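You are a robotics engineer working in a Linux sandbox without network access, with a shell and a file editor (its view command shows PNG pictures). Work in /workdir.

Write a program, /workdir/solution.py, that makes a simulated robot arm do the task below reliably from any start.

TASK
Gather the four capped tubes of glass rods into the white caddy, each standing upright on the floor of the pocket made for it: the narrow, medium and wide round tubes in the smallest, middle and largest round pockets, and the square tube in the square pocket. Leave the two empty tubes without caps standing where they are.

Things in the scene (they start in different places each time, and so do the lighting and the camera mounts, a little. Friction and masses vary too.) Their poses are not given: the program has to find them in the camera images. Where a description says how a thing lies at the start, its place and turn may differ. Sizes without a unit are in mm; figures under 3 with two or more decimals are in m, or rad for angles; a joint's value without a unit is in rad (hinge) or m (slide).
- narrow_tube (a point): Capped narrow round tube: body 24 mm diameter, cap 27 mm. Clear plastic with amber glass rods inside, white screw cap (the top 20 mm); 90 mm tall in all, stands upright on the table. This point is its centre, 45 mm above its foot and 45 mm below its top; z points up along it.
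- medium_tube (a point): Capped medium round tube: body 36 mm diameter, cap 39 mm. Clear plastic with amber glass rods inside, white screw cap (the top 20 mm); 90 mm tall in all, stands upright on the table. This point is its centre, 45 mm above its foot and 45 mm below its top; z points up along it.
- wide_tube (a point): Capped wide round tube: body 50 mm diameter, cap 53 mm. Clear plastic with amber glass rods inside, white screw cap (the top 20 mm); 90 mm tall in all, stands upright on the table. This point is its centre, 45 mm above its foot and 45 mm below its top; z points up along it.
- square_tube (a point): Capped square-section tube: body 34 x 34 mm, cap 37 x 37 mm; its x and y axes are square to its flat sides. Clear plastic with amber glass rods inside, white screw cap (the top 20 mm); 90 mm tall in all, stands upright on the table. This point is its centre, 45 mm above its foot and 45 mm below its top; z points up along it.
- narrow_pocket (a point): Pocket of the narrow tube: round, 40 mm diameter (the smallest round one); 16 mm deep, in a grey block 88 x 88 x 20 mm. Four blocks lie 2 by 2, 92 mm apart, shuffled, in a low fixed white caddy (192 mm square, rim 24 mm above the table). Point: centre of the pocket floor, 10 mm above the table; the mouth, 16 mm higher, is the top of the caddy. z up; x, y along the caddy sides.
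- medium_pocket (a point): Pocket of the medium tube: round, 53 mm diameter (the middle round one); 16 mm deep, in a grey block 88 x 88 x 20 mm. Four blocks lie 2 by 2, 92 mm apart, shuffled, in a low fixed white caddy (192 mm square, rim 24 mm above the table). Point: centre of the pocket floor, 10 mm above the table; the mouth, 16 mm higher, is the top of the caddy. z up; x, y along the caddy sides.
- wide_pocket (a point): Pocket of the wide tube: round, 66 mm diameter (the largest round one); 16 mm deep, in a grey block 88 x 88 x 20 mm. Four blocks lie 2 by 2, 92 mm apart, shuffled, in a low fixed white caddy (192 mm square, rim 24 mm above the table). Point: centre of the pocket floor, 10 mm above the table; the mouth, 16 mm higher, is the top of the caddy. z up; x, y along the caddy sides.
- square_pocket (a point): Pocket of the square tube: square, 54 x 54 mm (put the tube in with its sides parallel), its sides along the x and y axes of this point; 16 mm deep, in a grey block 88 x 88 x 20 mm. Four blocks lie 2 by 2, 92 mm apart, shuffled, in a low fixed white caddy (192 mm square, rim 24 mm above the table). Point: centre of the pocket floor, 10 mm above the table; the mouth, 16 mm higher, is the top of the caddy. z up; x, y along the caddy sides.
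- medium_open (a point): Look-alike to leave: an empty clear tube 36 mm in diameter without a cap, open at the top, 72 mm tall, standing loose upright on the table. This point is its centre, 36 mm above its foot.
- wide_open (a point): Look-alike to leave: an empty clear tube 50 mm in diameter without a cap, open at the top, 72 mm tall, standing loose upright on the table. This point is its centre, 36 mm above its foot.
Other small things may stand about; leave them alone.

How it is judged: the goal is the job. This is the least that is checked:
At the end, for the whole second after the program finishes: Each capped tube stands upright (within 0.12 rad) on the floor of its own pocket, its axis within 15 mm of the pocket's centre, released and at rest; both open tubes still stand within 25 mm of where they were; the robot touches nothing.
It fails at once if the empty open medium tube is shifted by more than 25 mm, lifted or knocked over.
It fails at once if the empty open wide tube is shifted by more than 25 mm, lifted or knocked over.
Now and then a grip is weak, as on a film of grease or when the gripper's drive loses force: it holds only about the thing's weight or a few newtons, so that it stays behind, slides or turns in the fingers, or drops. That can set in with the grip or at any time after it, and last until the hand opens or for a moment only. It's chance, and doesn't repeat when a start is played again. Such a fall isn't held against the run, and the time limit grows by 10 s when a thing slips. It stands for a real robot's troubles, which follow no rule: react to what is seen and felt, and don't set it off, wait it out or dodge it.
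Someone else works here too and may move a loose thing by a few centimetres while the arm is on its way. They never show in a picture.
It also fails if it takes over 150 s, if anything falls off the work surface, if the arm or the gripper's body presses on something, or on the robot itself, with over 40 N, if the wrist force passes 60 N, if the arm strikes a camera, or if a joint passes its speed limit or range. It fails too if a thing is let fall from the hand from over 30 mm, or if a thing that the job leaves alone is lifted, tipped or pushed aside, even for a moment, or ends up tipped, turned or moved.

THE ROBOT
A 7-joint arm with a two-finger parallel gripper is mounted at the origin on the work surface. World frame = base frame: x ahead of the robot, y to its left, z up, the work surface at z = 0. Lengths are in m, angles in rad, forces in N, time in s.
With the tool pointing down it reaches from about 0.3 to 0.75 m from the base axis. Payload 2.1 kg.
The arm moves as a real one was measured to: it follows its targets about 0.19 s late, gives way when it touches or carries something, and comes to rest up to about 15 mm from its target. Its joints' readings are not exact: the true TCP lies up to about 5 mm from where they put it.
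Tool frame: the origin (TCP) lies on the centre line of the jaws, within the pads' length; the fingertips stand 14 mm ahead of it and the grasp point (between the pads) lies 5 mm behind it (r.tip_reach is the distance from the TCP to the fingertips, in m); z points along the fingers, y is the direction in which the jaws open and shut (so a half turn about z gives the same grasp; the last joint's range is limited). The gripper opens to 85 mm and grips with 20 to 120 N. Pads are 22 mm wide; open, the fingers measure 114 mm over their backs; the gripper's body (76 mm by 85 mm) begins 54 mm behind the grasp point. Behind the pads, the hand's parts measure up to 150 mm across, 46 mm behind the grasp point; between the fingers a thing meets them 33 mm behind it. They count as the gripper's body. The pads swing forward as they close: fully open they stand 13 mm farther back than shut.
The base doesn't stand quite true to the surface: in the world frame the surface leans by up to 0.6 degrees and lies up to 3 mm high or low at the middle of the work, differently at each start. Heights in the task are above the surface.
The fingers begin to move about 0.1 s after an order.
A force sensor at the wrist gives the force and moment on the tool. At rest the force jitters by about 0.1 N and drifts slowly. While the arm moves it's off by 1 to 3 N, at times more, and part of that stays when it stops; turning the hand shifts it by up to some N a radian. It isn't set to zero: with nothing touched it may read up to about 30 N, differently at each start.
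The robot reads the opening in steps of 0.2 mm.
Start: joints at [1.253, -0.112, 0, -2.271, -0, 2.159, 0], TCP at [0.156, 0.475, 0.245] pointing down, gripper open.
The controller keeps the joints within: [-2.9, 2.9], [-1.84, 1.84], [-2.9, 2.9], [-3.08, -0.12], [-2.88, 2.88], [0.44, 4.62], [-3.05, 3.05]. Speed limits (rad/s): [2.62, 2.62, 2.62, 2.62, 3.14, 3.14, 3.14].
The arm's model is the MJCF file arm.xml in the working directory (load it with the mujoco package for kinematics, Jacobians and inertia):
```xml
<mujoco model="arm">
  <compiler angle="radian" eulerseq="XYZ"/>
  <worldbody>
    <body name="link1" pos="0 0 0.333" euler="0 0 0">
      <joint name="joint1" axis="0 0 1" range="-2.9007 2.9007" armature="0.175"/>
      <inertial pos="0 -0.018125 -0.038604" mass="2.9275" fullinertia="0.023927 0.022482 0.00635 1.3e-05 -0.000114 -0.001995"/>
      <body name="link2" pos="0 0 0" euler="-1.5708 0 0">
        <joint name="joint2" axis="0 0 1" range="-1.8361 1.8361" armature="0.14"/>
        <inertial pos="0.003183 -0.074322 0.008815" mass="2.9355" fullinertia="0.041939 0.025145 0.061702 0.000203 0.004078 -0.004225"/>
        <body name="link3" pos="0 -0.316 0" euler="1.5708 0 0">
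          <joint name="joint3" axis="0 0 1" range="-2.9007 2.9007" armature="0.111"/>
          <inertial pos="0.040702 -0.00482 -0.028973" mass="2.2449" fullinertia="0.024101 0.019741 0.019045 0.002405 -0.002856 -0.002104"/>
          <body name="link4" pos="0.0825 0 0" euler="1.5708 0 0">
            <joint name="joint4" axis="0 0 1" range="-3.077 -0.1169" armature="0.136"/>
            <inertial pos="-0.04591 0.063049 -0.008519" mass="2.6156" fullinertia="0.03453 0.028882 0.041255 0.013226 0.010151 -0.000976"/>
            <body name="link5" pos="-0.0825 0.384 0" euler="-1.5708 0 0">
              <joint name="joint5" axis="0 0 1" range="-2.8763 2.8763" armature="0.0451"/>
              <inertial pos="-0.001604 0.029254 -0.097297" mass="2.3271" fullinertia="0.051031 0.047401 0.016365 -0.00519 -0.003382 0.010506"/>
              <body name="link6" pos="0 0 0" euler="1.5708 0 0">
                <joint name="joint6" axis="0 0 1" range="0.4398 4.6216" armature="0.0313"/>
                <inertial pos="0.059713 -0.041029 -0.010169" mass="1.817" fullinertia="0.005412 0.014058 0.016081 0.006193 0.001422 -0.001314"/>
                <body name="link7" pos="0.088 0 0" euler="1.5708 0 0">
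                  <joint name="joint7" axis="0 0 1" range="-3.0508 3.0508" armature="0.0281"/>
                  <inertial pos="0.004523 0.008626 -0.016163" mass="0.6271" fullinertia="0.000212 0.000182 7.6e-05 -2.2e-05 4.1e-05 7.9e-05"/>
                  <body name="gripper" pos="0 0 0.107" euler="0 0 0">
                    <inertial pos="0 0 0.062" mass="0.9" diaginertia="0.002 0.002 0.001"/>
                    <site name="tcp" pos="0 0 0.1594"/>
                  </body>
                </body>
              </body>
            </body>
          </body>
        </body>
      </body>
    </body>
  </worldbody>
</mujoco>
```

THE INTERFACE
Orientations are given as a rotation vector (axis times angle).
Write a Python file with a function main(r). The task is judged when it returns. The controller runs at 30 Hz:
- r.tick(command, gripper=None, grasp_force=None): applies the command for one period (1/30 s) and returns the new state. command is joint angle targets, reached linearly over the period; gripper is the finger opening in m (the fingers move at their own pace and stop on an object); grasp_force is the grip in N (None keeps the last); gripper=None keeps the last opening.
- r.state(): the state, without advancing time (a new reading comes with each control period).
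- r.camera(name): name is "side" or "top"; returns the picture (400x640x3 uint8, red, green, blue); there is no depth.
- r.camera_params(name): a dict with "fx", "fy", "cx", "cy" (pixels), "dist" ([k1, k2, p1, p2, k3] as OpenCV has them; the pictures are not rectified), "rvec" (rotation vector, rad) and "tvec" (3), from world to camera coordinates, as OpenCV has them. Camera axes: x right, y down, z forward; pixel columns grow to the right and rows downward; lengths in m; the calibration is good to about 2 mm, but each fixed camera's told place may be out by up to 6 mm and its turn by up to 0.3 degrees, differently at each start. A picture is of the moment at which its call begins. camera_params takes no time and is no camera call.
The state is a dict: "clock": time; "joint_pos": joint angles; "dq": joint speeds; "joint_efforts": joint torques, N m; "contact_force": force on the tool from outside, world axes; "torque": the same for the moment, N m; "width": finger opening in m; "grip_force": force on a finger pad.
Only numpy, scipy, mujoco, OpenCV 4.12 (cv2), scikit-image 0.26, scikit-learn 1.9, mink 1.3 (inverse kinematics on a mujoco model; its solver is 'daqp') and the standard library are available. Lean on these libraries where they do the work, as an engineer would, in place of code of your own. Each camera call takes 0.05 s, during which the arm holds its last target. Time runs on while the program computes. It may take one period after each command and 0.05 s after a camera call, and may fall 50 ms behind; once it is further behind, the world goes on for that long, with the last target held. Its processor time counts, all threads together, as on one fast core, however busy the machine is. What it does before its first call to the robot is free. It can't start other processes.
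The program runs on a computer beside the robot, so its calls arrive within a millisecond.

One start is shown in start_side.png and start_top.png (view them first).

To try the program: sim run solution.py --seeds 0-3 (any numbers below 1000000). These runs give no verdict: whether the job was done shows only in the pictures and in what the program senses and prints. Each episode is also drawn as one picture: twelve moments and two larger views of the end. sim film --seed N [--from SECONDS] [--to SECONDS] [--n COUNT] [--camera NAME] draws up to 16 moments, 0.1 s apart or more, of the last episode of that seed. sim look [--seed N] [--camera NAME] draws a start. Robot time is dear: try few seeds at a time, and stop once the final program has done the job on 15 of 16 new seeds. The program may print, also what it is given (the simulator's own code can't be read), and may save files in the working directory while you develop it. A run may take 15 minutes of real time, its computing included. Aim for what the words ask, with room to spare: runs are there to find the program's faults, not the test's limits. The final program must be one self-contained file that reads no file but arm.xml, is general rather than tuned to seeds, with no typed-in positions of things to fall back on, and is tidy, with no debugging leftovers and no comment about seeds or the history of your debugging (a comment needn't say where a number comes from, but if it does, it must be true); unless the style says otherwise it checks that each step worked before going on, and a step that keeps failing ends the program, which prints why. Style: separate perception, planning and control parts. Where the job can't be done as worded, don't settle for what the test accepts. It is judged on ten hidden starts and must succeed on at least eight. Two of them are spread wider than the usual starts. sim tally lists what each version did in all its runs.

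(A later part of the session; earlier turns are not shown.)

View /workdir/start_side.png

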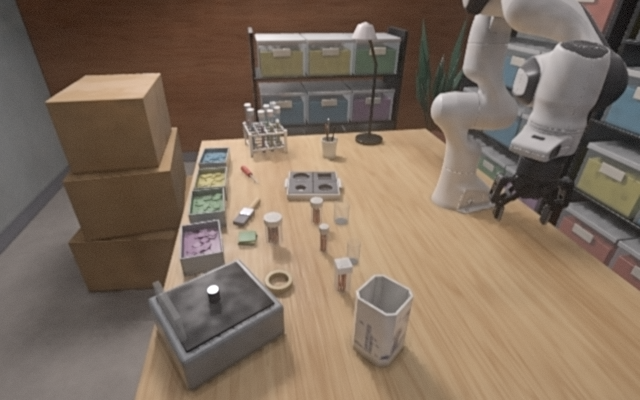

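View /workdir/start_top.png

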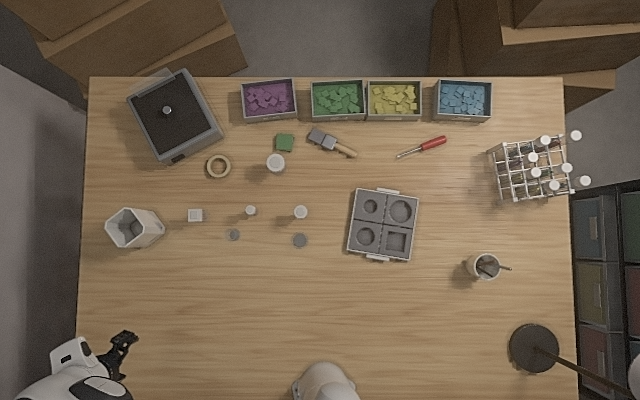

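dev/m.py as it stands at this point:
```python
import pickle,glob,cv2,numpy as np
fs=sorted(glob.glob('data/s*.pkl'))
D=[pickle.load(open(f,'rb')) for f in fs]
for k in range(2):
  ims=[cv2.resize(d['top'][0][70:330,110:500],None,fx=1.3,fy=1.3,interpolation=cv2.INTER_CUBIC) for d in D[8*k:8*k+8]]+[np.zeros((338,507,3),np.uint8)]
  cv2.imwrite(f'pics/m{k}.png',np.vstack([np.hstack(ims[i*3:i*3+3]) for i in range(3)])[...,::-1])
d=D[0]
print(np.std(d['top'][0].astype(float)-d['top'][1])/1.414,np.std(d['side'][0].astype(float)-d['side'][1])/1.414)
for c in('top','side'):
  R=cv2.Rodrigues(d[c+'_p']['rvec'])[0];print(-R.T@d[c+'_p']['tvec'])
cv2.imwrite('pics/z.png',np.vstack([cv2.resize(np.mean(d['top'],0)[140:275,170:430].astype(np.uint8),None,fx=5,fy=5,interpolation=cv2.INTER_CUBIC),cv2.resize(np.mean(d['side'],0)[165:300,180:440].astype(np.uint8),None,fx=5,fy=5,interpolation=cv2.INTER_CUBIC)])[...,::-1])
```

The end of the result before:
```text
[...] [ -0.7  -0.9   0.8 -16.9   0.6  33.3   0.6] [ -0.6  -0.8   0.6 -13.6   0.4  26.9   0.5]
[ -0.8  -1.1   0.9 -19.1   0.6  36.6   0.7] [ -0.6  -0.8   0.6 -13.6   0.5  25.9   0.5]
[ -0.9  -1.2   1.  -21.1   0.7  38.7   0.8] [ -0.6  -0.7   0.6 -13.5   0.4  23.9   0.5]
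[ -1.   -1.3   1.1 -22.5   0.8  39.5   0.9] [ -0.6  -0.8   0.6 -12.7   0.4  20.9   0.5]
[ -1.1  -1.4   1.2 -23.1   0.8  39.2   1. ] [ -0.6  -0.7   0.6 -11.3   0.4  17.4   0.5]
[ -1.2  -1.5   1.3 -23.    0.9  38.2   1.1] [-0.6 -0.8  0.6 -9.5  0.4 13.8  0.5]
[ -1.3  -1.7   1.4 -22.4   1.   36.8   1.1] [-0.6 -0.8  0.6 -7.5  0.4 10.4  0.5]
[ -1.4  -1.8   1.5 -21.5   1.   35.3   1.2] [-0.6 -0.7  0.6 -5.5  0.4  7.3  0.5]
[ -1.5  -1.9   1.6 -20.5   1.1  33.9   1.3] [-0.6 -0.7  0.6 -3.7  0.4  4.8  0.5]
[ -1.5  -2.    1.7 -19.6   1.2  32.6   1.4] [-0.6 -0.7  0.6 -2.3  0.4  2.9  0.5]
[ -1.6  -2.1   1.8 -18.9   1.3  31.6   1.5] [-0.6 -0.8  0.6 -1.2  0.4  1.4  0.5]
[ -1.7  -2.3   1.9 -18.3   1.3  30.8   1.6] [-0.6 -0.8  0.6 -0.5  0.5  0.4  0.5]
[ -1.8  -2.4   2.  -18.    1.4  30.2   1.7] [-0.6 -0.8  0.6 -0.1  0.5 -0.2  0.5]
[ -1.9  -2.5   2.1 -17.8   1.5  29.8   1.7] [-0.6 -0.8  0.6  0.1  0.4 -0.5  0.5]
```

```bash
cd /workdir; cat > dev/f.py <<'E'
import pickle,glob,cv2,numpy as np
out=[];out2=[]
for s in (1,4,6,10,11,13):
  d=pickle.load(open('data/s%02d.pkl'%s,'rb'))
  im=np.mean(d['top'],0)[130:270,170:330].astype(np.float32)
  im=cv2.resize(im,None,fx=3,fy=3,interpolation=cv2.INTER_CUBIC)
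  w=(im[...,0]-im[...,2])/im.sum(2); w/=np.median(w)
  print(np.median(im,axis=(0,1)))
  g=lambda a:np.repeat(np.clip(a,0,255)[...,None],3,2)
  out.append(np.hstack([np.clip(im,0,255),g(255-w*200),g(im[...,2]*1.2)]))
cv2.imwrite('pics/z.png',np.vstack(out[:3])[...,::-1].astype(np.uint8));cv2.imwrite('pics/z2.png',np.vstack(out[3:])[...,::-1].astype(np.uint8))
o=[]
for s in range(12):
  d=pickle.load(open('data/s%02d.pkl'%s,'rb'))
  o.append(cv2.resize(np.mean(d['side'],0)[165:305,250:420].astype(np.uint8),None,fx=2.4,fy=2.4,interpolation=cv2.INTER_CUBIC))
cv2.imwrite('pics/m0.png',np.vstack([np.hstack(o[i*4:i*4+4]) for i in range(3)])[...,::-1])
E
python dev/f.py
```

View /workdir/pics/z.png

View /workdir/pics/m0.png

```text
[169.43826 140.      108.17284]
[152.17758 123.80252  97.07407]
[139.82681 113.96914  90.69638]
[146.6291   117.76606   90.910835]
[169.4497  135.87036 104.18524]
[163.69696 134.60493 105.84282]
```

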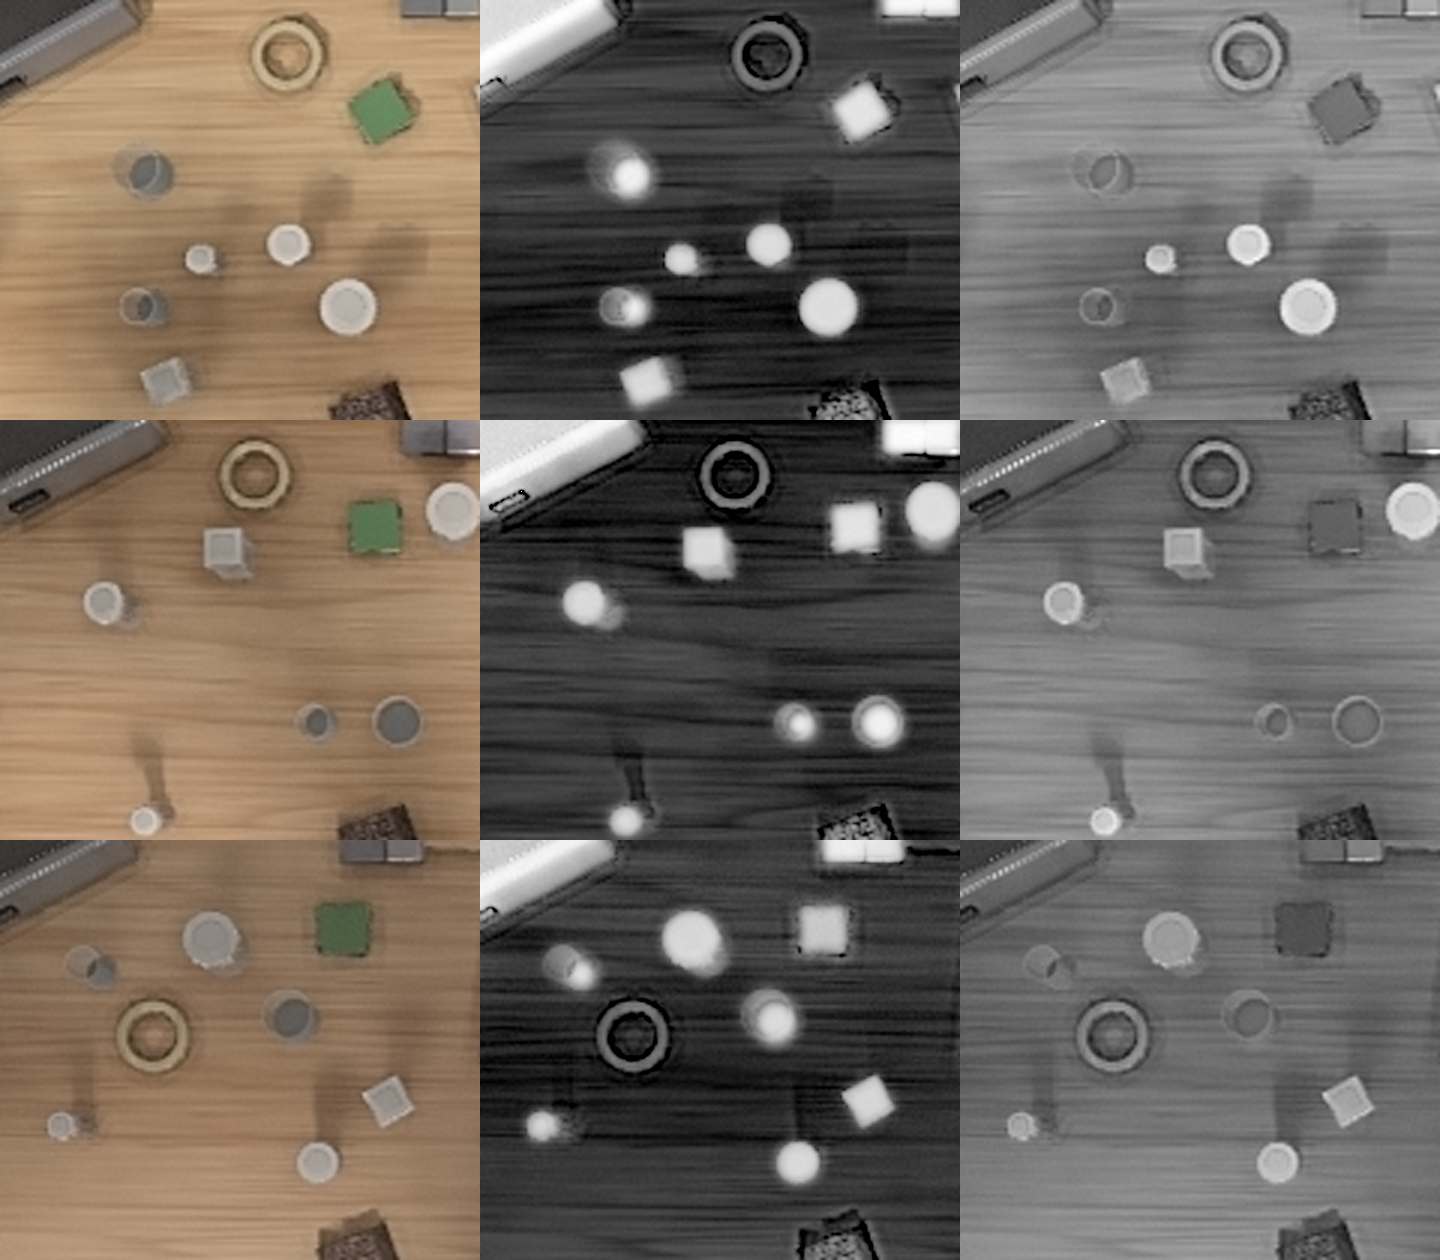

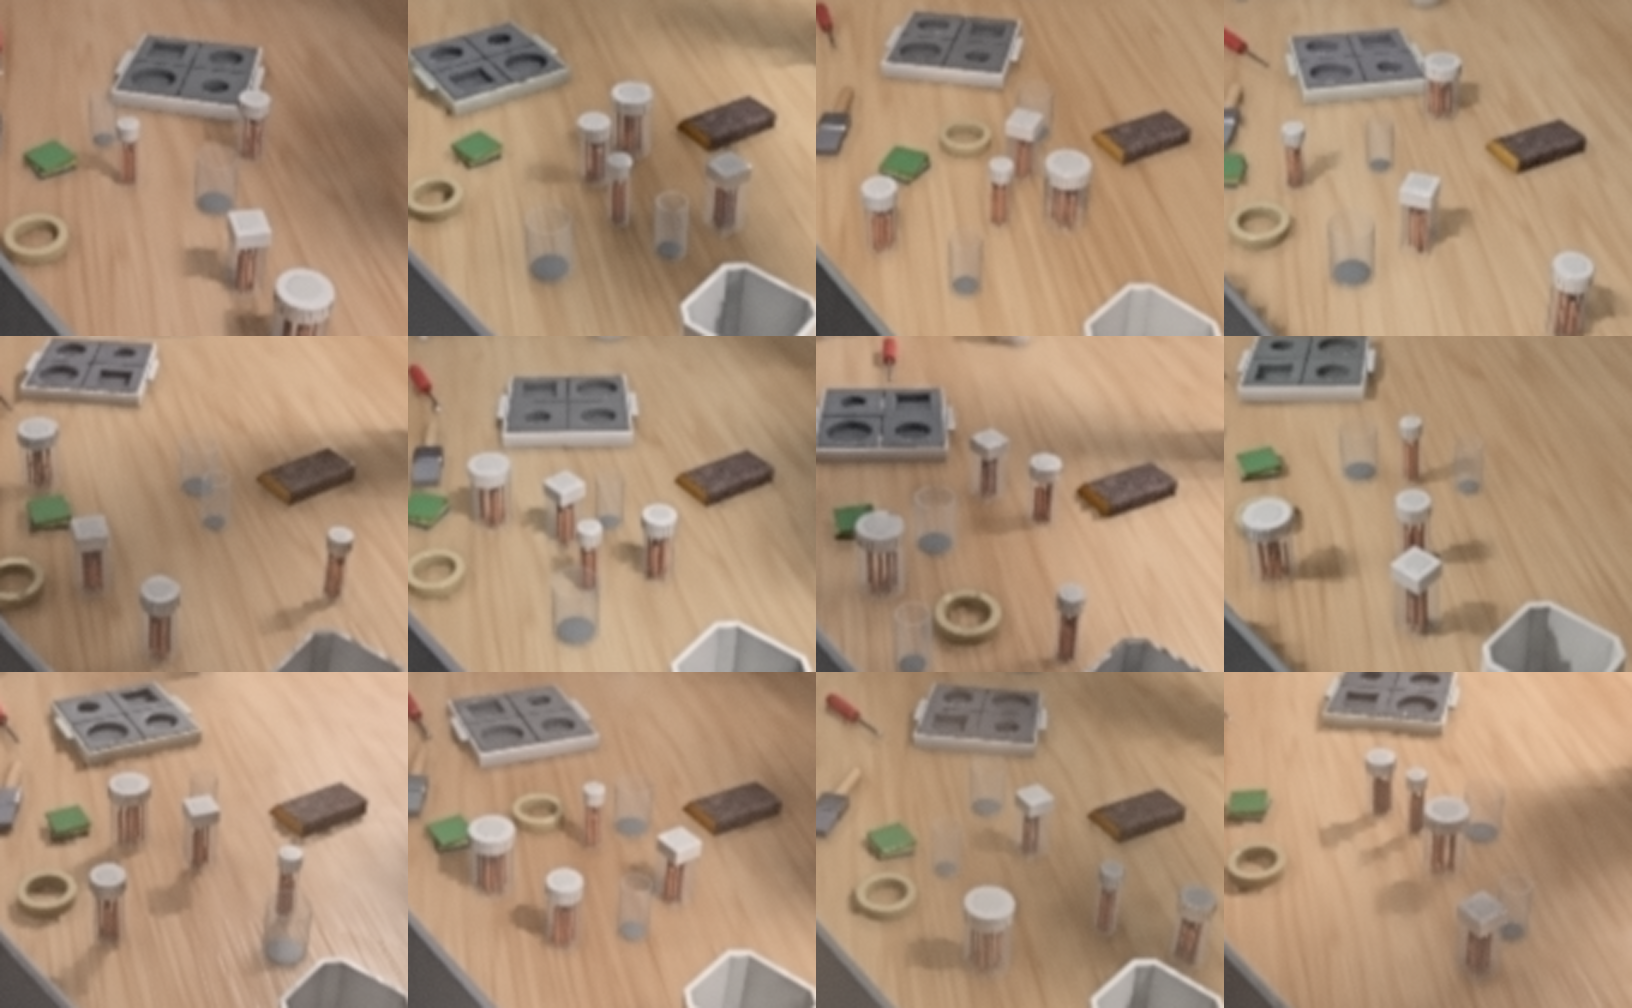

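```bash
cd /workdir; mkdir -p src; cat > src/a_head.py <<'E'
"""Gather four capped tubes of glass rods into their pockets in the caddy.

Perception  finds the caddy, the tubes and the robot's own fingers in the two cameras.
Planning    chooses the next tube, the turn of the hand and the route to the pocket.
Control     moves the arm along those routes, watching the wrist force and the grip.
Job         ties the three together and checks every step.

Positions are in the table frame (the base frame, moved onto the work surface), in metres.
"""
import itertools
from dataclasses import dataclass

import cv2
import mink
import mujoco
import numpy as np
from scipy import ndimage
from scipy.optimize import least_squares, minimize
from scipy.spatial.transform import Rotation, Slerp
from skimage.graph import route_through_array
from skimage.measure import approximate_polygon

cv2.setNumThreads(1)


@dataclass(frozen=True)
class Kind:
    name: str
    cap: float
    body: float
    pocket: float
    square: bool = False

    @property
    def radius(self):
        """Radius of the circle round the cap."""
        return self.cap / 2 * (np.sqrt(2) if self.square else 1)


KINDS = (Kind("narrow", 0.027, 0.024, 0.040), Kind("medium", 0.039, 0.036, 0.053),
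         Kind("wide", 0.053, 0.050, 0.066), Kind("square", 0.037, 0.034, 0.054, True))
TUBE_HEIGHT, CAP_HEIGHT = 0.090, 0.020
OPEN_DIAMETERS, OPEN_HEIGHT = (0.036, 0.050), 0.072
CADDY_SIDE, CADDY_TOP, POCKET_PITCH, POCKET_FLOOR = 0.192, 0.026, 0.092, 0.010
MAX_OPENING, PAD_WIDTH, PAD_THICKNESS = 0.085, 0.022, 0.008
REACH = (0.28, 0.80)
UP = np.array([0.0, 0.0, 1.0])


class Failure(Exception):
    """A step did not work, and trying again is of no use."""


def heading(angle):
    return np.array([np.cos(angle), np.sin(angle)])


def turn(points, angle):
    c, s = np.cos(angle), np.sin(angle)
    return np.asarray(points) @ np.array([[c, s], [-s, c]])


def at_height(xy, z):
    xy = np.asarray(xy, float)
    return np.concatenate([xy, np.full(xy.shape[:-1] + (1,), z)], axis=-1)


def wrap(angle, period=2 * np.pi):
    return (angle + period / 2) % period - period / 2


def tip_reach(opening):
    """Distance from the TCP to the fingertips, which swing back as the jaws open."""
    link = 0.057
    return 0.014 - link + np.sqrt(link ** 2 - (opening / 2 - 0.005) ** 2)


E
cat > src/b_perc.py <<'E'
# ---------------------------------------------------------------- perception

class Camera:
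    """Pinhole camera with radial and tangential distortion."""

    def __init__(self, params, rotation=None, position=None):
        self.params = params
        told = Rotation.from_rotvec(params["rvec"]).as_matrix()
        self.rotation = told if rotation is None else rotation
        self.position = -told.T @ params["tvec"] if position is None else position

    def adjusted(self, shift, rotvec):
        return Camera(self.params, self.rotation @ Rotation.from_rotvec(rotvec).as_matrix(),
                      self.position + shift)

    def project(self, points):
        p = self.params
        k1, k2, p1, p2, k3 = p["dist"]
        local = (np.asarray(points) - self.position) @ self.rotation.T
        x, y = local[..., 0] / local[..., 2], local[..., 1] / local[..., 2]
        r2 = x * x + y * y
        radial = 1 + r2 * (k1 + r2 * (k2 + r2 * k3))
        u = x * radial + 2 * p1 * x * y + p2 * (r2 + 2 * x * x)
        v = y * radial + 2 * p2 * x * y + p1 * (r2 + 2 * y * y)
        return np.stack([p["fx"] * u + p["cx"], p["fy"] * v + p["cy"]], axis=-1)

    def slide(self, point, z):
        """The xy of the point at height z on the line of sight through point."""
        ray = point - self.position
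        return (self.position + ray * (z - self.position[2]) / ray[2])[:2]


class Grid:
    """Raster over the part of the table that the arm can reach; rows are x, columns y."""

    def __init__(self, step):
        self.step, self.origin = step, np.array([0.2, -0.56])
        self.shape = (round(0.64 / step), round(1.12 / step))
        self.xy = self.origin + step * np.moveaxis(np.indices(self.shape), 0, -1)
        distance = np.linalg.norm(self.xy, axis=-1)
        self.reachable = (distance > REACH[0]) & (distance < REACH[1])

    def cell(self, xy):
        index = np.rint((np.asarray(xy) - self.origin) / self.step).astype(int)
        return tuple(np.moveaxis(np.clip(index, 0, np.array(self.shape) - 1), -1, 0))

    def distance(self, xy):
        return np.hypot(self.xy[..., 0] - xy[0], self.xy[..., 1] - xy[1])


FINE, COARSE = Grid(0.002), Grid(0.004)


def sample(image, pixels):
    """Values of an image at an array of sub-pixel places."""
    flat = pixels.reshape(-1, pixels.shape[-2], 2).astype(np.float32)
    values = cv2.remap(image, flat, None, cv2.INTER_CUBIC, borderMode=cv2.BORDER_REPLICATE)
    return values.reshape(pixels.shape[:-1] + image.shape[2:])


def soft_gradient(image, knee):
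    """Gradient along (columns, rows), saturated so that faint and strong edges count alike."""
    gradient = np.dstack([cv2.Scharr(image, -1, 1, 0), cv2.Scharr(image, -1, 0, 1)]) / 32
    return gradient / np.sqrt((gradient ** 2).sum(-1, keepdims=True) + knee ** 2)


class View:
    """One picture, with the features that tell things from the wooden table in any light."""

    def __init__(self, camera, rgb):
        self.camera, self.rgb = camera, rgb.astype(np.float32)
        red, green, blue = np.moveaxis(self.rgb + 8, -1, 0)
        total = red + green + blue
        self.light, self.blue = np.log(total), np.log(blue)
        warmth, greenness = (red - blue) / total, (2 * green - red - blue) / total
        table = camera.project(at_height(COARSE.xy[::4, ::4][COARSE.reachable[::4, ::4]], 0))
        wood = np.median(sample(warmth, table))
        self.grey = 1 - warmth / wood
        self.green = (greenness - np.median(sample(greenness, table))) / wood

    def at(self, feature, points):
        return sample(feature, self.camera.project(points))


def outline(size, square, count=48):
    """Points round a circle or a square, and their outward normals."""
    if not square:
        normals = heading(np.arange(count) * 2 * np.pi / count).T
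        return normals * size / 2, normals
    along = np.linspace(-0.42, 0.42, count // 4) * size
    side = np.column_stack([np.full_like(along, size / 2), along])
    quarters = np.arange(4) * np.pi / 2
    return (np.vstack([turn(side, a) for a in quarters]),
            np.repeat(heading(quarters).T, len(along), axis=0))


def silhouette(pixels):
    """Evenly spaced points round the convex hull of pixels, and their outward normals."""
    hull = cv2.convexHull(pixels.astype(np.float32))[:, 0].astype(float)
    edges = np.roll(hull, -1, axis=0) - hull
    lengths = np.linalg.norm(edges, axis=1)
    ends = np.cumsum(lengths)
    along = np.arange(0.25, ends[-1], 0.5)
    i = np.searchsorted(ends, along)
    tangents = edges[i] / lengths[i, None]
    points = hull[i] + tangents * (along - ends[i] + lengths[i])[:, None]
    return points, np.column_stack([tangents[:, 1], -tangents[:, 0]])


def match_edges(gradient, points, normals, search):
    """Pixel shift at which the gradient best agrees with the normals, and that agreement."""
    best = np.zeros(2)
    for span, step in ((search, 0.5), (0.5, 0.1)):
        axis = np.arange(-span, span + step / 2, step)
        shifts = best + np.stack(np.meshgrid(axis, axis), axis=-1).reshape(-1, 2)
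        scores = (sample(gradient, points + shifts[:, None]) * normals).sum(-1).mean(-1)
        best = shifts[scores.argmax()]
    return best, scores.max()


def refine_pose(score, xy, yaw):
    """The nearest maximum of score(xy, yaw)."""
    start = np.array([*xy, yaw])
    scale = np.array([0.001, 0.001, 0.03])

    def cost(x):
        pose = start + x * scale
        return -score(pose[:2], pose[2])

    fit = minimize(cost, np.zeros(3), method="Nelder-Mead", options=dict(
        initial_simplex=np.vstack([np.zeros(3), 1.5 * np.eye(3)]), xatol=0.1, fatol=1e-3, maxfev=120))
    pose = start + fit.x * scale
    return pose[:2], pose[2], -fit.fun


@dataclass
class Caddy:
    xy: np.ndarray
    yaw: float
    slots: dict

    def pocket(self, kind):
        return self.xy + turn(self.slots[kind], self.yaw)

    def distance(self, xy):
        """Distance outside the rim; negative within it."""
        return np.abs(turn(xy - self.xy, -self.yaw)).max(-1) - CADDY_SIDE / 2


def find_caddy(top):
    """Find the grey square, fit its rim and the gaps between its blocks, then tell the pockets apart."""
    grey = np.clip(top.at(top.grey, at_height(COARSE.xy, CADDY_TOP)), 0, 0.8)
    cells = COARSE.step * np.moveaxis(np.indices((81, 81)) - 40, 0, -1)
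    guesses = []
    for yaw in np.radians(np.arange(-45, 45, 5)):
        edge = np.abs(turn(cells, -yaw)).max(-1) - CADDY_SIDE / 2
        inside, around = edge < 0, (edge > 0) & (edge < 0.02)
        response = cv2.filter2D(grey, -1, inside / inside.sum() - around / around.sum()) * COARSE.reachable
        guesses.append((response.max(), COARSE.xy.reshape(-1, 2)[response.argmax()], yaw))
    _, xy, yaw = max(guesses, key=lambda g: g[0])

    def step(points, offset, xy, yaw):
        """How much brighter it is at points + offset than at points."""
        pair = xy + turn(np.stack([points, points + offset]), yaw)
        light = top.at(top.light, at_height(pair, CADDY_TOP))
        return np.tanh((light[1] - light[0]) / 0.3)

    rim, outward = outline(CADDY_SIDE - 0.003, True, 120)
    along = np.linspace(0.008, 0.085, 16)[:, None]
    cross = np.vstack([along * heading(a) for a in np.arange(4) * np.pi / 2])
    across = 0.005 * turn(cross, np.pi / 2) / np.linalg.norm(cross, axis=1, keepdims=True)

    def frame_score(xy, yaw):
        return (step(cross, across, xy, yaw).mean() + step(cross, -across, xy, yaw).mean()
                - step(rim, -0.005 * outward, xy, yaw).mean()) / 3

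    xy, yaw, score = max((refine_pose(frame_score, xy, yaw + d) for d in (-0.04, 0, 0.04)), key=lambda f: f[2])

    def pocket_score(kind, slot):
        mouth, normals = outline(kind.pocket - 0.005, kind.square)
        return np.abs(step(slot + mouth, 0.005 * normals, xy, yaw)).mean()

    slots = POCKET_PITCH / 2 * np.array([[1, 1], [1, -1], [-1, 1], [-1, -1]])
    table = np.array([[pocket_score(kind, slot) for slot in slots] for kind in KINDS])
    ranked = sorted(itertools.permutations(range(4)), key=lambda p: -table[range(4), p].sum())
    lead = table[range(4), ranked[0]].sum() - table[range(4), ranked[1]].sum()
    DBG('caddy', round(score, 2), round(lead, 2))
    if score < 0.2 or lead < 0.05:
        return None
    return Caddy(xy, yaw, dict(zip(KINDS, slots[list(ranked[0])])))


@dataclass
class Tube:
    """A capped tube. top is the centre of the cap's end, axis points from the foot to it."""
    kind: Kind
    top: np.ndarray
    yaw: float
    score: float
    axis: np.ndarray = None

    @property
    def xy(self):
        return self.top[:2]


def cap_points(kind, top, yaw):
    """Points on the upper and the lower edge of an upright cap."""
    ring = top[:2] + turn(outline(kind.cap, False, 24)[0] if not kind.square
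                          else kind.cap / 2 * np.array([[1, 1], [1, -1], [-1, 1], [-1, -1]]), yaw)
    return np.vstack([at_height(ring, top[2]), at_height(ring, top[2] - CAP_HEIGHT)])


def find_cap_from_side(side, kind, top, yaw, search):
    """Pixel at which the side camera sees the top of a cap expected at top, and the match's quality."""
    points, normals = silhouette(side.camera.project(cap_points(kind, top, yaw)))
    gradient = soft_gradient(side.blue + 0.5 * np.clip(side.grey, 0, 1), 0.08)
    shift, score = match_edges(gradient, points, -normals, search)
    return side.camera.project(top) + shift, score


def cap_candidates(top):
    """Bright, colourless discs and squares of the caps' sizes, as (kind, xy, yaw, score)."""
    pixels = top.camera.project(at_height(FINE.xy, TUBE_HEIGHT))
    gradient = soft_gradient(sample(top.blue, pixels), 0.05)[..., ::-1].copy()
    colourless = (sample(top.grey, pixels) > 0.55) & (np.abs(sample(top.green, pixels)) < 0.5)
    depth = ndimage.distance_transform_edt(colourless) * FINE.step

    def agreement(kind, xy, yaw):
        points, normals = outline(kind.cap, kind.square)
        cells = (xy[..., None, :] + turn(points, yaw) - FINE.origin) / FINE.step
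        return -(sample(gradient, cells[..., ::-1]) * turn(normals, yaw)).sum(-1).mean(-1)

    found = []
    for kind in KINDS:
        places = FINE.xy[FINE.reachable & (depth > kind.cap / 2 - 0.007)][:30000]
        if not len(places):
            continue
        yaws = np.radians(np.arange(0, 90, 15)) if kind.square else np.zeros(1)
        scores = np.array([agreement(kind, places, yaw) for yaw in yaws])
        best = scores.max(0)
        for _ in range(5):
            i = best.argmax()
            if best[i] < 0.25:
                break
            found.append((kind, *refine_pose(lambda xy, yaw: agreement(kind, xy, yaw),
                                             places[i], yaws[scores[:, i].argmax()])))
            best[np.linalg.norm(places - places[i], axis=1) < 0.02] = 0
    return found
E
cat > dev/t1.py <<'E'
import pickle,glob,time,sys
DBG=print
exec(open('src/a_head.py').read()+open('src/b_perc.py').read())
out=[]
for f in sorted(glob.glob('data/s*.pkl')):
  d=pickle.load(open(f,'rb')); t=time.time()
  top=View(Camera(d['top_p']),np.mean(d['top'],0)); side=View(Camera(d['side_p']),np.mean(d['side'],0))
  c=find_caddy(top); t1=time.time(); C=cap_candidates(top); t2=time.time()
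  print(f,c.xy.round(3),round(c.yaw,2),round(t1-t,2),round(t2-t1,2))
  for k,xy,yaw,s in sorted(C,key=lambda c:-c[3])[:7]:
    P=at_height(xy,.09);u,ss=find_cap_from_side(side,k,P,yaw,7)
    print('   ',k.name,xy.round(3),round(s,2),round(ss,2),(u-side.camera.project(P)).round(1))
  g=np.moveaxis(np.indices((380,380))-190,0,-1)*.0006
  im=np.clip(top.at(top.rgb,at_height(c.xy+turn(g,c.yaw),.026)),0,255).astype(np.uint8)
  for k in KINDS:
    for p in outline(k.pocket,k.square,24)[0]+c.slots[k]: cv2.circle(im,tuple(int(round(v)) for v in p[::-1]/.0006+190),1,(255,0,0),-1)
  out.append(im)
cv2.imwrite('pics/z.png',np.vstack([np.hstack(out[i*4:i*4+4]) for i in range(4)])[...,::-1])
E
python dev/t1.py
```

View /workdir/pics/z.png

```text
caddy 0.95 0.57
data/s00.pkl [ 0.467 -0.109] -0.39 0.76 0.88
    square [0.49  0.341] 1.02 0.87 [ 2.8 -2.5]
    medium [0.424 0.1  ] 1.01 0.74 [ 2.4 -1. ]
    wide [0.465 0.441] 1.0 0.8 [ 3.7 -3.3]
    narrow [0.59  0.137] 0.99 0.82 [ 2.9 -1. ]
    narrow [ 0.441 -0.046] 0.95 0.4 [-4.7  7.3]
    wide [ 0.522 -0.08 ] 0.95 0.44 [-6.2  5. ]
    medium [ 0.409 -0.127] 0.92 0.27 [-4.   7.2]
caddy 0.81 0.66
data/s01.pkl [ 0.615 -0.144] 0.36 0.54 0.83
    wide [0.448 0.108] 1.02 0.85 [-1.9 -2.3]
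    medium [0.508 0.164] 1.01 0.89 [-2.1 -1.8]
    narrow [0.496 0.246] 0.99 0.85 [-3.1 -0.6]
    narrow [ 0.58 -0.19] 0.97 0.48 [0.  6.1]
    medium [ 0.661 -0.16 ] 0.95 0.32 [2.  5.1]
    wide [ 0.55 -0.11] 0.94 0.56 [-2.5  3.5]
    square [0.382 0.28 ] 0.88 0.68 [-1.2 -5.7]
caddy 0.8 0.59
data/s02.pkl [ 0.544 -0.212] -0.33 0.33 0.44
    medium [0.684 0.248] 1.0 0.92 [-0.1  1.1]
    square [0.496 0.131] 1.0 0.9 [-0.2  1.5]
    wide [0.463 0.231] 1.0 0.94 [0.2 1.3]
    narrow [0.54  0.222] 0.99 0.94 [-0.3  1.4]
    narrow [ 0.51  -0.142] 0.93 0.38 [0.6 7.5]
    medium [ 0.564 -0.253] 0.91 0.21 [-4.1  7.4]
    wide [ 0.592 -0.171] 0.84 0.42 [0.2 5. ]
caddy 0.85 0.63
data/s03.pkl [ 0.527 -0.199] 0.07 0.38 0.43
    wide [ 0.421 -0.041] 0.99 0.78 [0.4 0.2]
    narrow [0.64  0.112] 0.99 0.86 [-0.7 -0.1]
    narrow [ 0.475 -0.146] 0.97 0.43 [-2.5  7. ]
    medium [0.386 0.402] 0.97 0.9 [0.6 1.7]
    square [0.507 0.249] 0.95 0.89 [0.  0.4]
    medium [ 0.568 -0.228] 0.93 0.32 [-7.2 -6.7]
    wide [ 0.562 -0.141] 0.93 0.47 [-1.  4.]
caddy 0.87 0.5
data/s04.pkl [ 0.551 -0.291] -0.34 0.33 0.55
    medium [0.567 0.347] 0.98 0.65 [0.1 0.7]
    wide [0.66  0.011] 0.98 0.7 [-2.7 -3.2]
    wide [ 0.601 -0.248] 0.98 0.45 [-7.5  3.7]
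    square [0.623 0.233] 0.97 0.84 [-1.   0.7]
    narrow [0.359 0.3  ] 0.97 0.61 [-0.7 -4.6]
    square [0.737 0.042] 0.95 0.29 [-2.2  1.7]
    medium [ 0.572 -0.329] 0.93 0.39 [-4.8  3.1]
caddy 0.75 0.61
data/s05.pkl [ 0.487 -0.156] -0.17 0.42 0.48
    narrow [0.534 0.256] 1.0 0.92 [ 0.7 -0.6]
    wide [0.629 0.103] 1.0 0.87 [-0.3 -0.2]
    medium [0.452 0.25 ] 1.0 0.87 [ 0.8 -0.9]
    square [0.545 0.163] 0.99 0.71 [ 0.8 -1.7]
    medium [ 0.449 -0.096] 0.97 0.52 [-2.4  6.3]
    wide [ 0.434 -0.181] 0.92 0.21 [-0.3  3.4]
    narrow [ 0.534 -0.11 ] 0.9 0.42 [-0.2  6.6]
caddy 0.54 0.49
data/s06.pkl [ 0.624 -0.146] -0.09 0.58 0.78
    square [0.497 0.049] 1.0 0.69 [ 1.4 -1.5]
    medium [0.438 0.116] 0.98 0.76 [ 1.2 -1.3]
    wide [0.649 0.221] 0.94 0.7 [-0.5 -1.1]
    narrow [0.469 0.358] 0.93 0.63 [1.7 0.7]
    medium [ 0.577 -0.09 ] 0.92 0.62 [-1.7  5.7]
    narrow [ 0.655 -0.186] 0.9 0.39 [4.5 2.8]
    wide [ 0.663 -0.099] 0.9 0.44 [-7.5 -0.2]
caddy 0.84 0.63
data/s07.pkl [ 0.584 -0.24 ] -0.22 0.53 0.47
    wide [0.673 0.241] 1.0 0.75 [-2.6 -2.1]
    narrow [0.482 0.088] 0.99 0.87 [-2.2 -0.3]
    medium [0.514 0.25 ] 0.98 0.86 [-2.  -1.1]
    square [0.533 0.351] 0.98 0.72 [-2.1 -1.4]
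    medium [ 0.542 -0.176] 0.96 0.53 [-1.   5.4]
    wide [ 0.523 -0.26 ] 0.92 0.31 [-1.2  2.6]
    square [0.753 0.033] 0.88 0.32 [-2.   0.7]
caddy 0.96 0.55
data/s08.pkl [ 0.54  -0.227] 0.23 0.6 0.78
    square [0.499 0.15 ] 1.01 0.56 [ 1.  -5.5]
    wide [0.576 0.084] 1.0 0.81 [ 0.4 -6.3]
    narrow [0.42  0.261] 0.98 0.68 [ 1.  -5.9]
    medium [0.627 0.263] 0.98 0.6 [ 3.1 -0.8]
    square [0.727 0.015] 0.96 0.27 [1.3 6. ]
    narrow [ 0.588 -0.246] 0.95 0.31 [2.5 5.5]
    medium [ 0.484 -0.18 ] 0.95 0.58 [5.  3.5]
caddy 0.85 0.66
data/s09.pkl [ 0.583 -0.195] 0.22 0.55 0.58
    medium [0.59  0.306] 1.01 0.91 [2.7 2.7]
    narrow [0.524 0.13 ] 1.01 0.89 [1.4 2.5]
    medium [ 0.522 -0.15 ] 1.0 0.48 [2.4 7.5]
    square [0.447 0.248] 1.0 0.76 [2.7 0.6]
    wide [0.658 0.201] 0.98 0.92 [2.1 3. ]
    narrow [ 0.541 -0.236] 0.94 0.13 [-3.1 -1.2]
    wide [ 0.607 -0.131] 0.92 0.37 [3.8 0.6]
caddy 0.82 0.63
data/s10.pkl [ 0.481 -0.227] -0.28 0.51 0.74
    square [0.474 0.127] 1.01 0.75 [2. 0.]
    wide [0.567 0.327] 1.0 0.85 [1.6 0.7]
    narrow [ 0.45 -0.16] 0.98 0.45 [-6.7  6.8]
    narrow [0.42  0.287] 0.97 0.75 [1.3 0.2]
    wide [ 0.426 -0.244] 0.95 0.51 [ 5.7 -7.5]
    medium [ 0.509 -0.268] 0.94 0.19 [1.3 3.6]
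    square [0.729 0.04 ] 0.9 0.38 [3.8 2.9]
caddy 0.93 0.53
data/s11.pkl [ 0.424 -0.234] -0.38 0.37 0.54
    square [0.736 0.022] 1.03 0.19 [-7.1  0.8]
    narrow [0.466 0.118] 1.0 0.55 [-4.1 -3.2]
    wide [0.45 0.2 ] 0.99 0.66 [-4.9 -3.2]
    medium [0.504 0.07 ] 0.98 0.68 [-3.9 -5.2]
    wide [ 0.401 -0.165] 0.96 0.51 [7.5 6.7]
    narrow [ 0.449 -0.277] 0.95 0.46 [-7.2  6.3]
    square [ 0.482 -0.195] 0.91 0.27 [-7.5 -1.5]
caddy 0.86 0.48
data/s12.pkl [ 0.554 -0.233] -0.26 0.34 0.45
    medium [0.474 0.01 ] 1.02 0.68 [-0.7 -4.1]
    narrow [0.538 0.152] 1.02 0.59 [-2.2 -1. ]
    square [ 0.744 -0.001] 1.01 0.15 [ 5.5 -4.9]
    wide [0.523 0.296] 1.0 0.69 [-1.3 -4.8]
    square [0.51  0.392] 0.98 0.74 [ 1.3 -0.4]
    square [0.756 0.039] 0.94 0.55 [-1.4  6.9]
    medium [ 0.492 -0.249] 0.9 0.3 [-3.3  3.3]
caddy 0.7 0.57
data/s13.pkl [ 0.444 -0.178] -0.19 0.34 0.41
    narrow [0.452 0.178] 1.01 0.96 [ 1.5 -1.9]
    wide [0.579 0.254] 1.0 0.92 [ 2.2 -2. ]
    square [0.444 0.065] 0.99 0.68 [ 1.7 -2. ]
    medium [0.407 0.294] 0.99 0.89 [ 2.2 -2.9]
    square [ 0.737 -0.003] 0.93 0.2 [ 0.8 -3.7]
    narrow [ 0.393 -0.202] 0.91 0.35 [2.7 5.7]
    medium [ 0.41  -0.118] 0.9 0.33 [-3.5  5.2]
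caddy 0.95 0.53
data/s14.pkl [ 0.483 -0.217] 0.29 0.33 0.52
    square [0.445 0.152] 1.01 0.8 [-3.2 -0.7]
    medium [0.49  0.252] 1.01 0.79 [-1.2 -1.8]
    narrow [0.463 0.079] 1.01 0.76 [-1.9 -5.5]
    wide [0.625 0.343] 1.0 0.75 [-2.9 -1.3]
    wide [ 0.451 -0.259] 0.97 0.39 [0.8 3.1]
    narrow [ 0.426 -0.175] 0.94 0.51 [4.3 5.6]
    medium [ 0.534 -0.233] 0.93 0.52 [4.4 5.5]
caddy 0.86 0.54
data/s15.pkl [ 0.481 -0.22 ] -0.36 0.29 0.33
    narrow [0.532 0.078] 1.02 0.72 [-0.4  0.7]
    wide [0.423 0.02 ] 1.01 0.6 [-0.7  0.6]
    square [0.404 0.303] 1.0 0.77 [0.5 0.5]
    square [0.753 0.036] 0.99 0.49 [-3.1  7.5]
    square [ 0.746 -0.005] 0.99 0.32 [-2.1 -1.5]
    medium [0.582 0.393] 0.96 0.77 [ 2.5 -0.4]
    wide [ 0.503 -0.263] 0.94 0.29 [-5.8  4.6]
```

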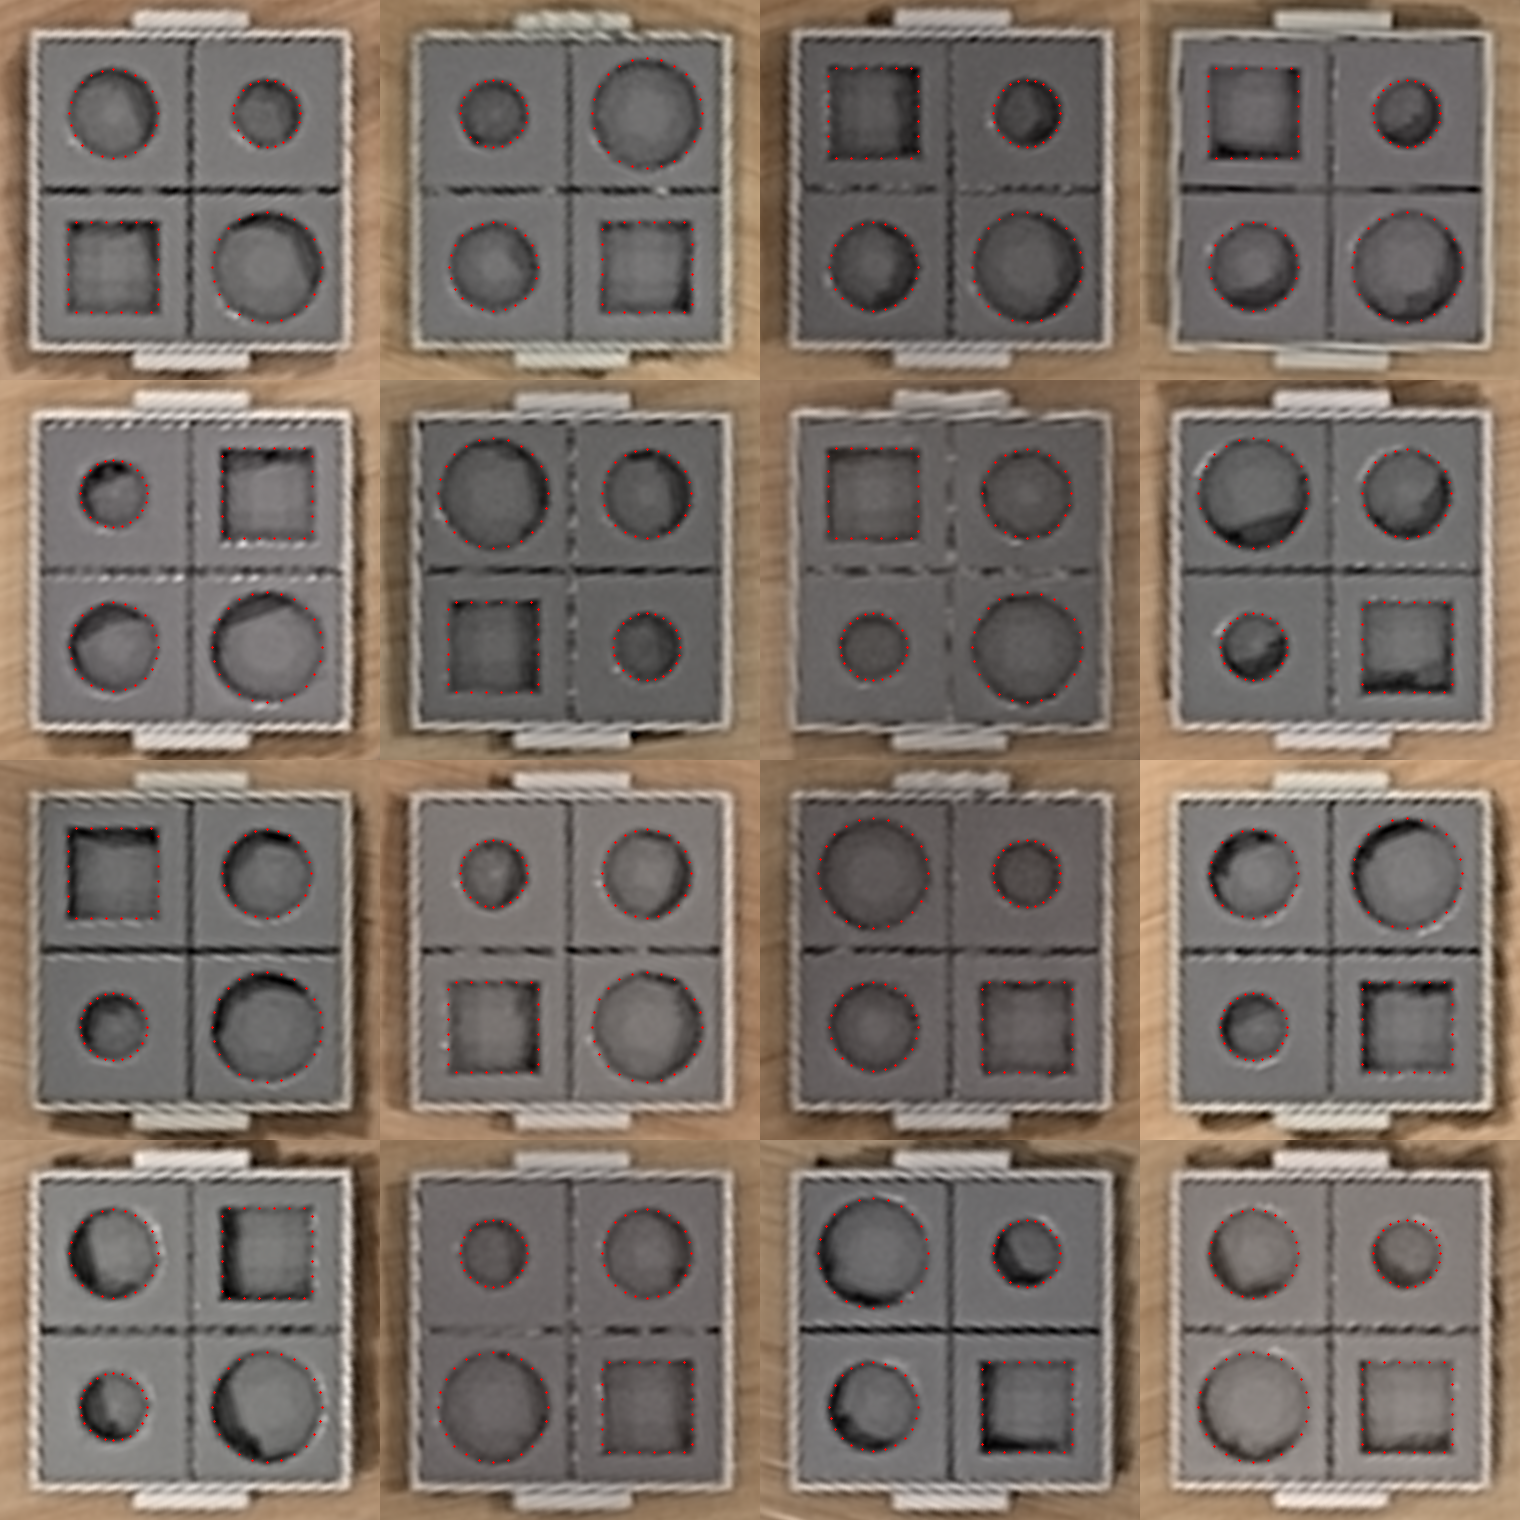

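```bash
cd /workdir; cat > dev/t2.py <<'E'
import pickle,glob,time,sys
DBG=lambda *a:0
exec(open('src/a_head.py').read()+open('src/b_perc.py').read())
rows=[]
for s in (4,8,11,12,14,1):
  d=pickle.load(open('data/s%02d.pkl'%s,'rb'))
  top=View(Camera(d['top_p']),np.mean(d['top'],0)); side=View(Camera(d['side_p']),np.mean(d['side'],0))
  c=find_caddy(top);C=[x for x in cap_candidates(top) if c.distance(x[1])>0 and x[1][0]<.71]; row=[]
  for k in KINDS:
    _,xy,yaw,sc=max([x for x in C if x[0]==k],key=lambda x:x[3])
    P=at_height(xy,.09);u,ss=find_cap_from_side(side,k,P,yaw,7);u0=side.camera.project(P)
    c0=np.rint(u0).astype(int)-[16,12]
    im=cv2.resize(np.clip(side.rgb[c0[1]:c0[1]+32,c0[0]:c0[0]+32],0,255).astype(np.uint8),None,fx=8,fy=8,interpolation=cv2.INTER_CUBIC)
    pts,n=silhouette(side.camera.project(cap_points(k,P,yaw)))
    for p in pts[::3]+u-u0: cv2.circle(im,tuple(map(int,(p-c0+.5)*8)),1,(255,0,0),-1)
    row.append(im)
  rows.append(np.vstack(row))
cv2.imwrite('pics/z.png',np.hstack(rows)[...,::-1])
E
python dev/t2.py
```

View /workdir/pics/z.png

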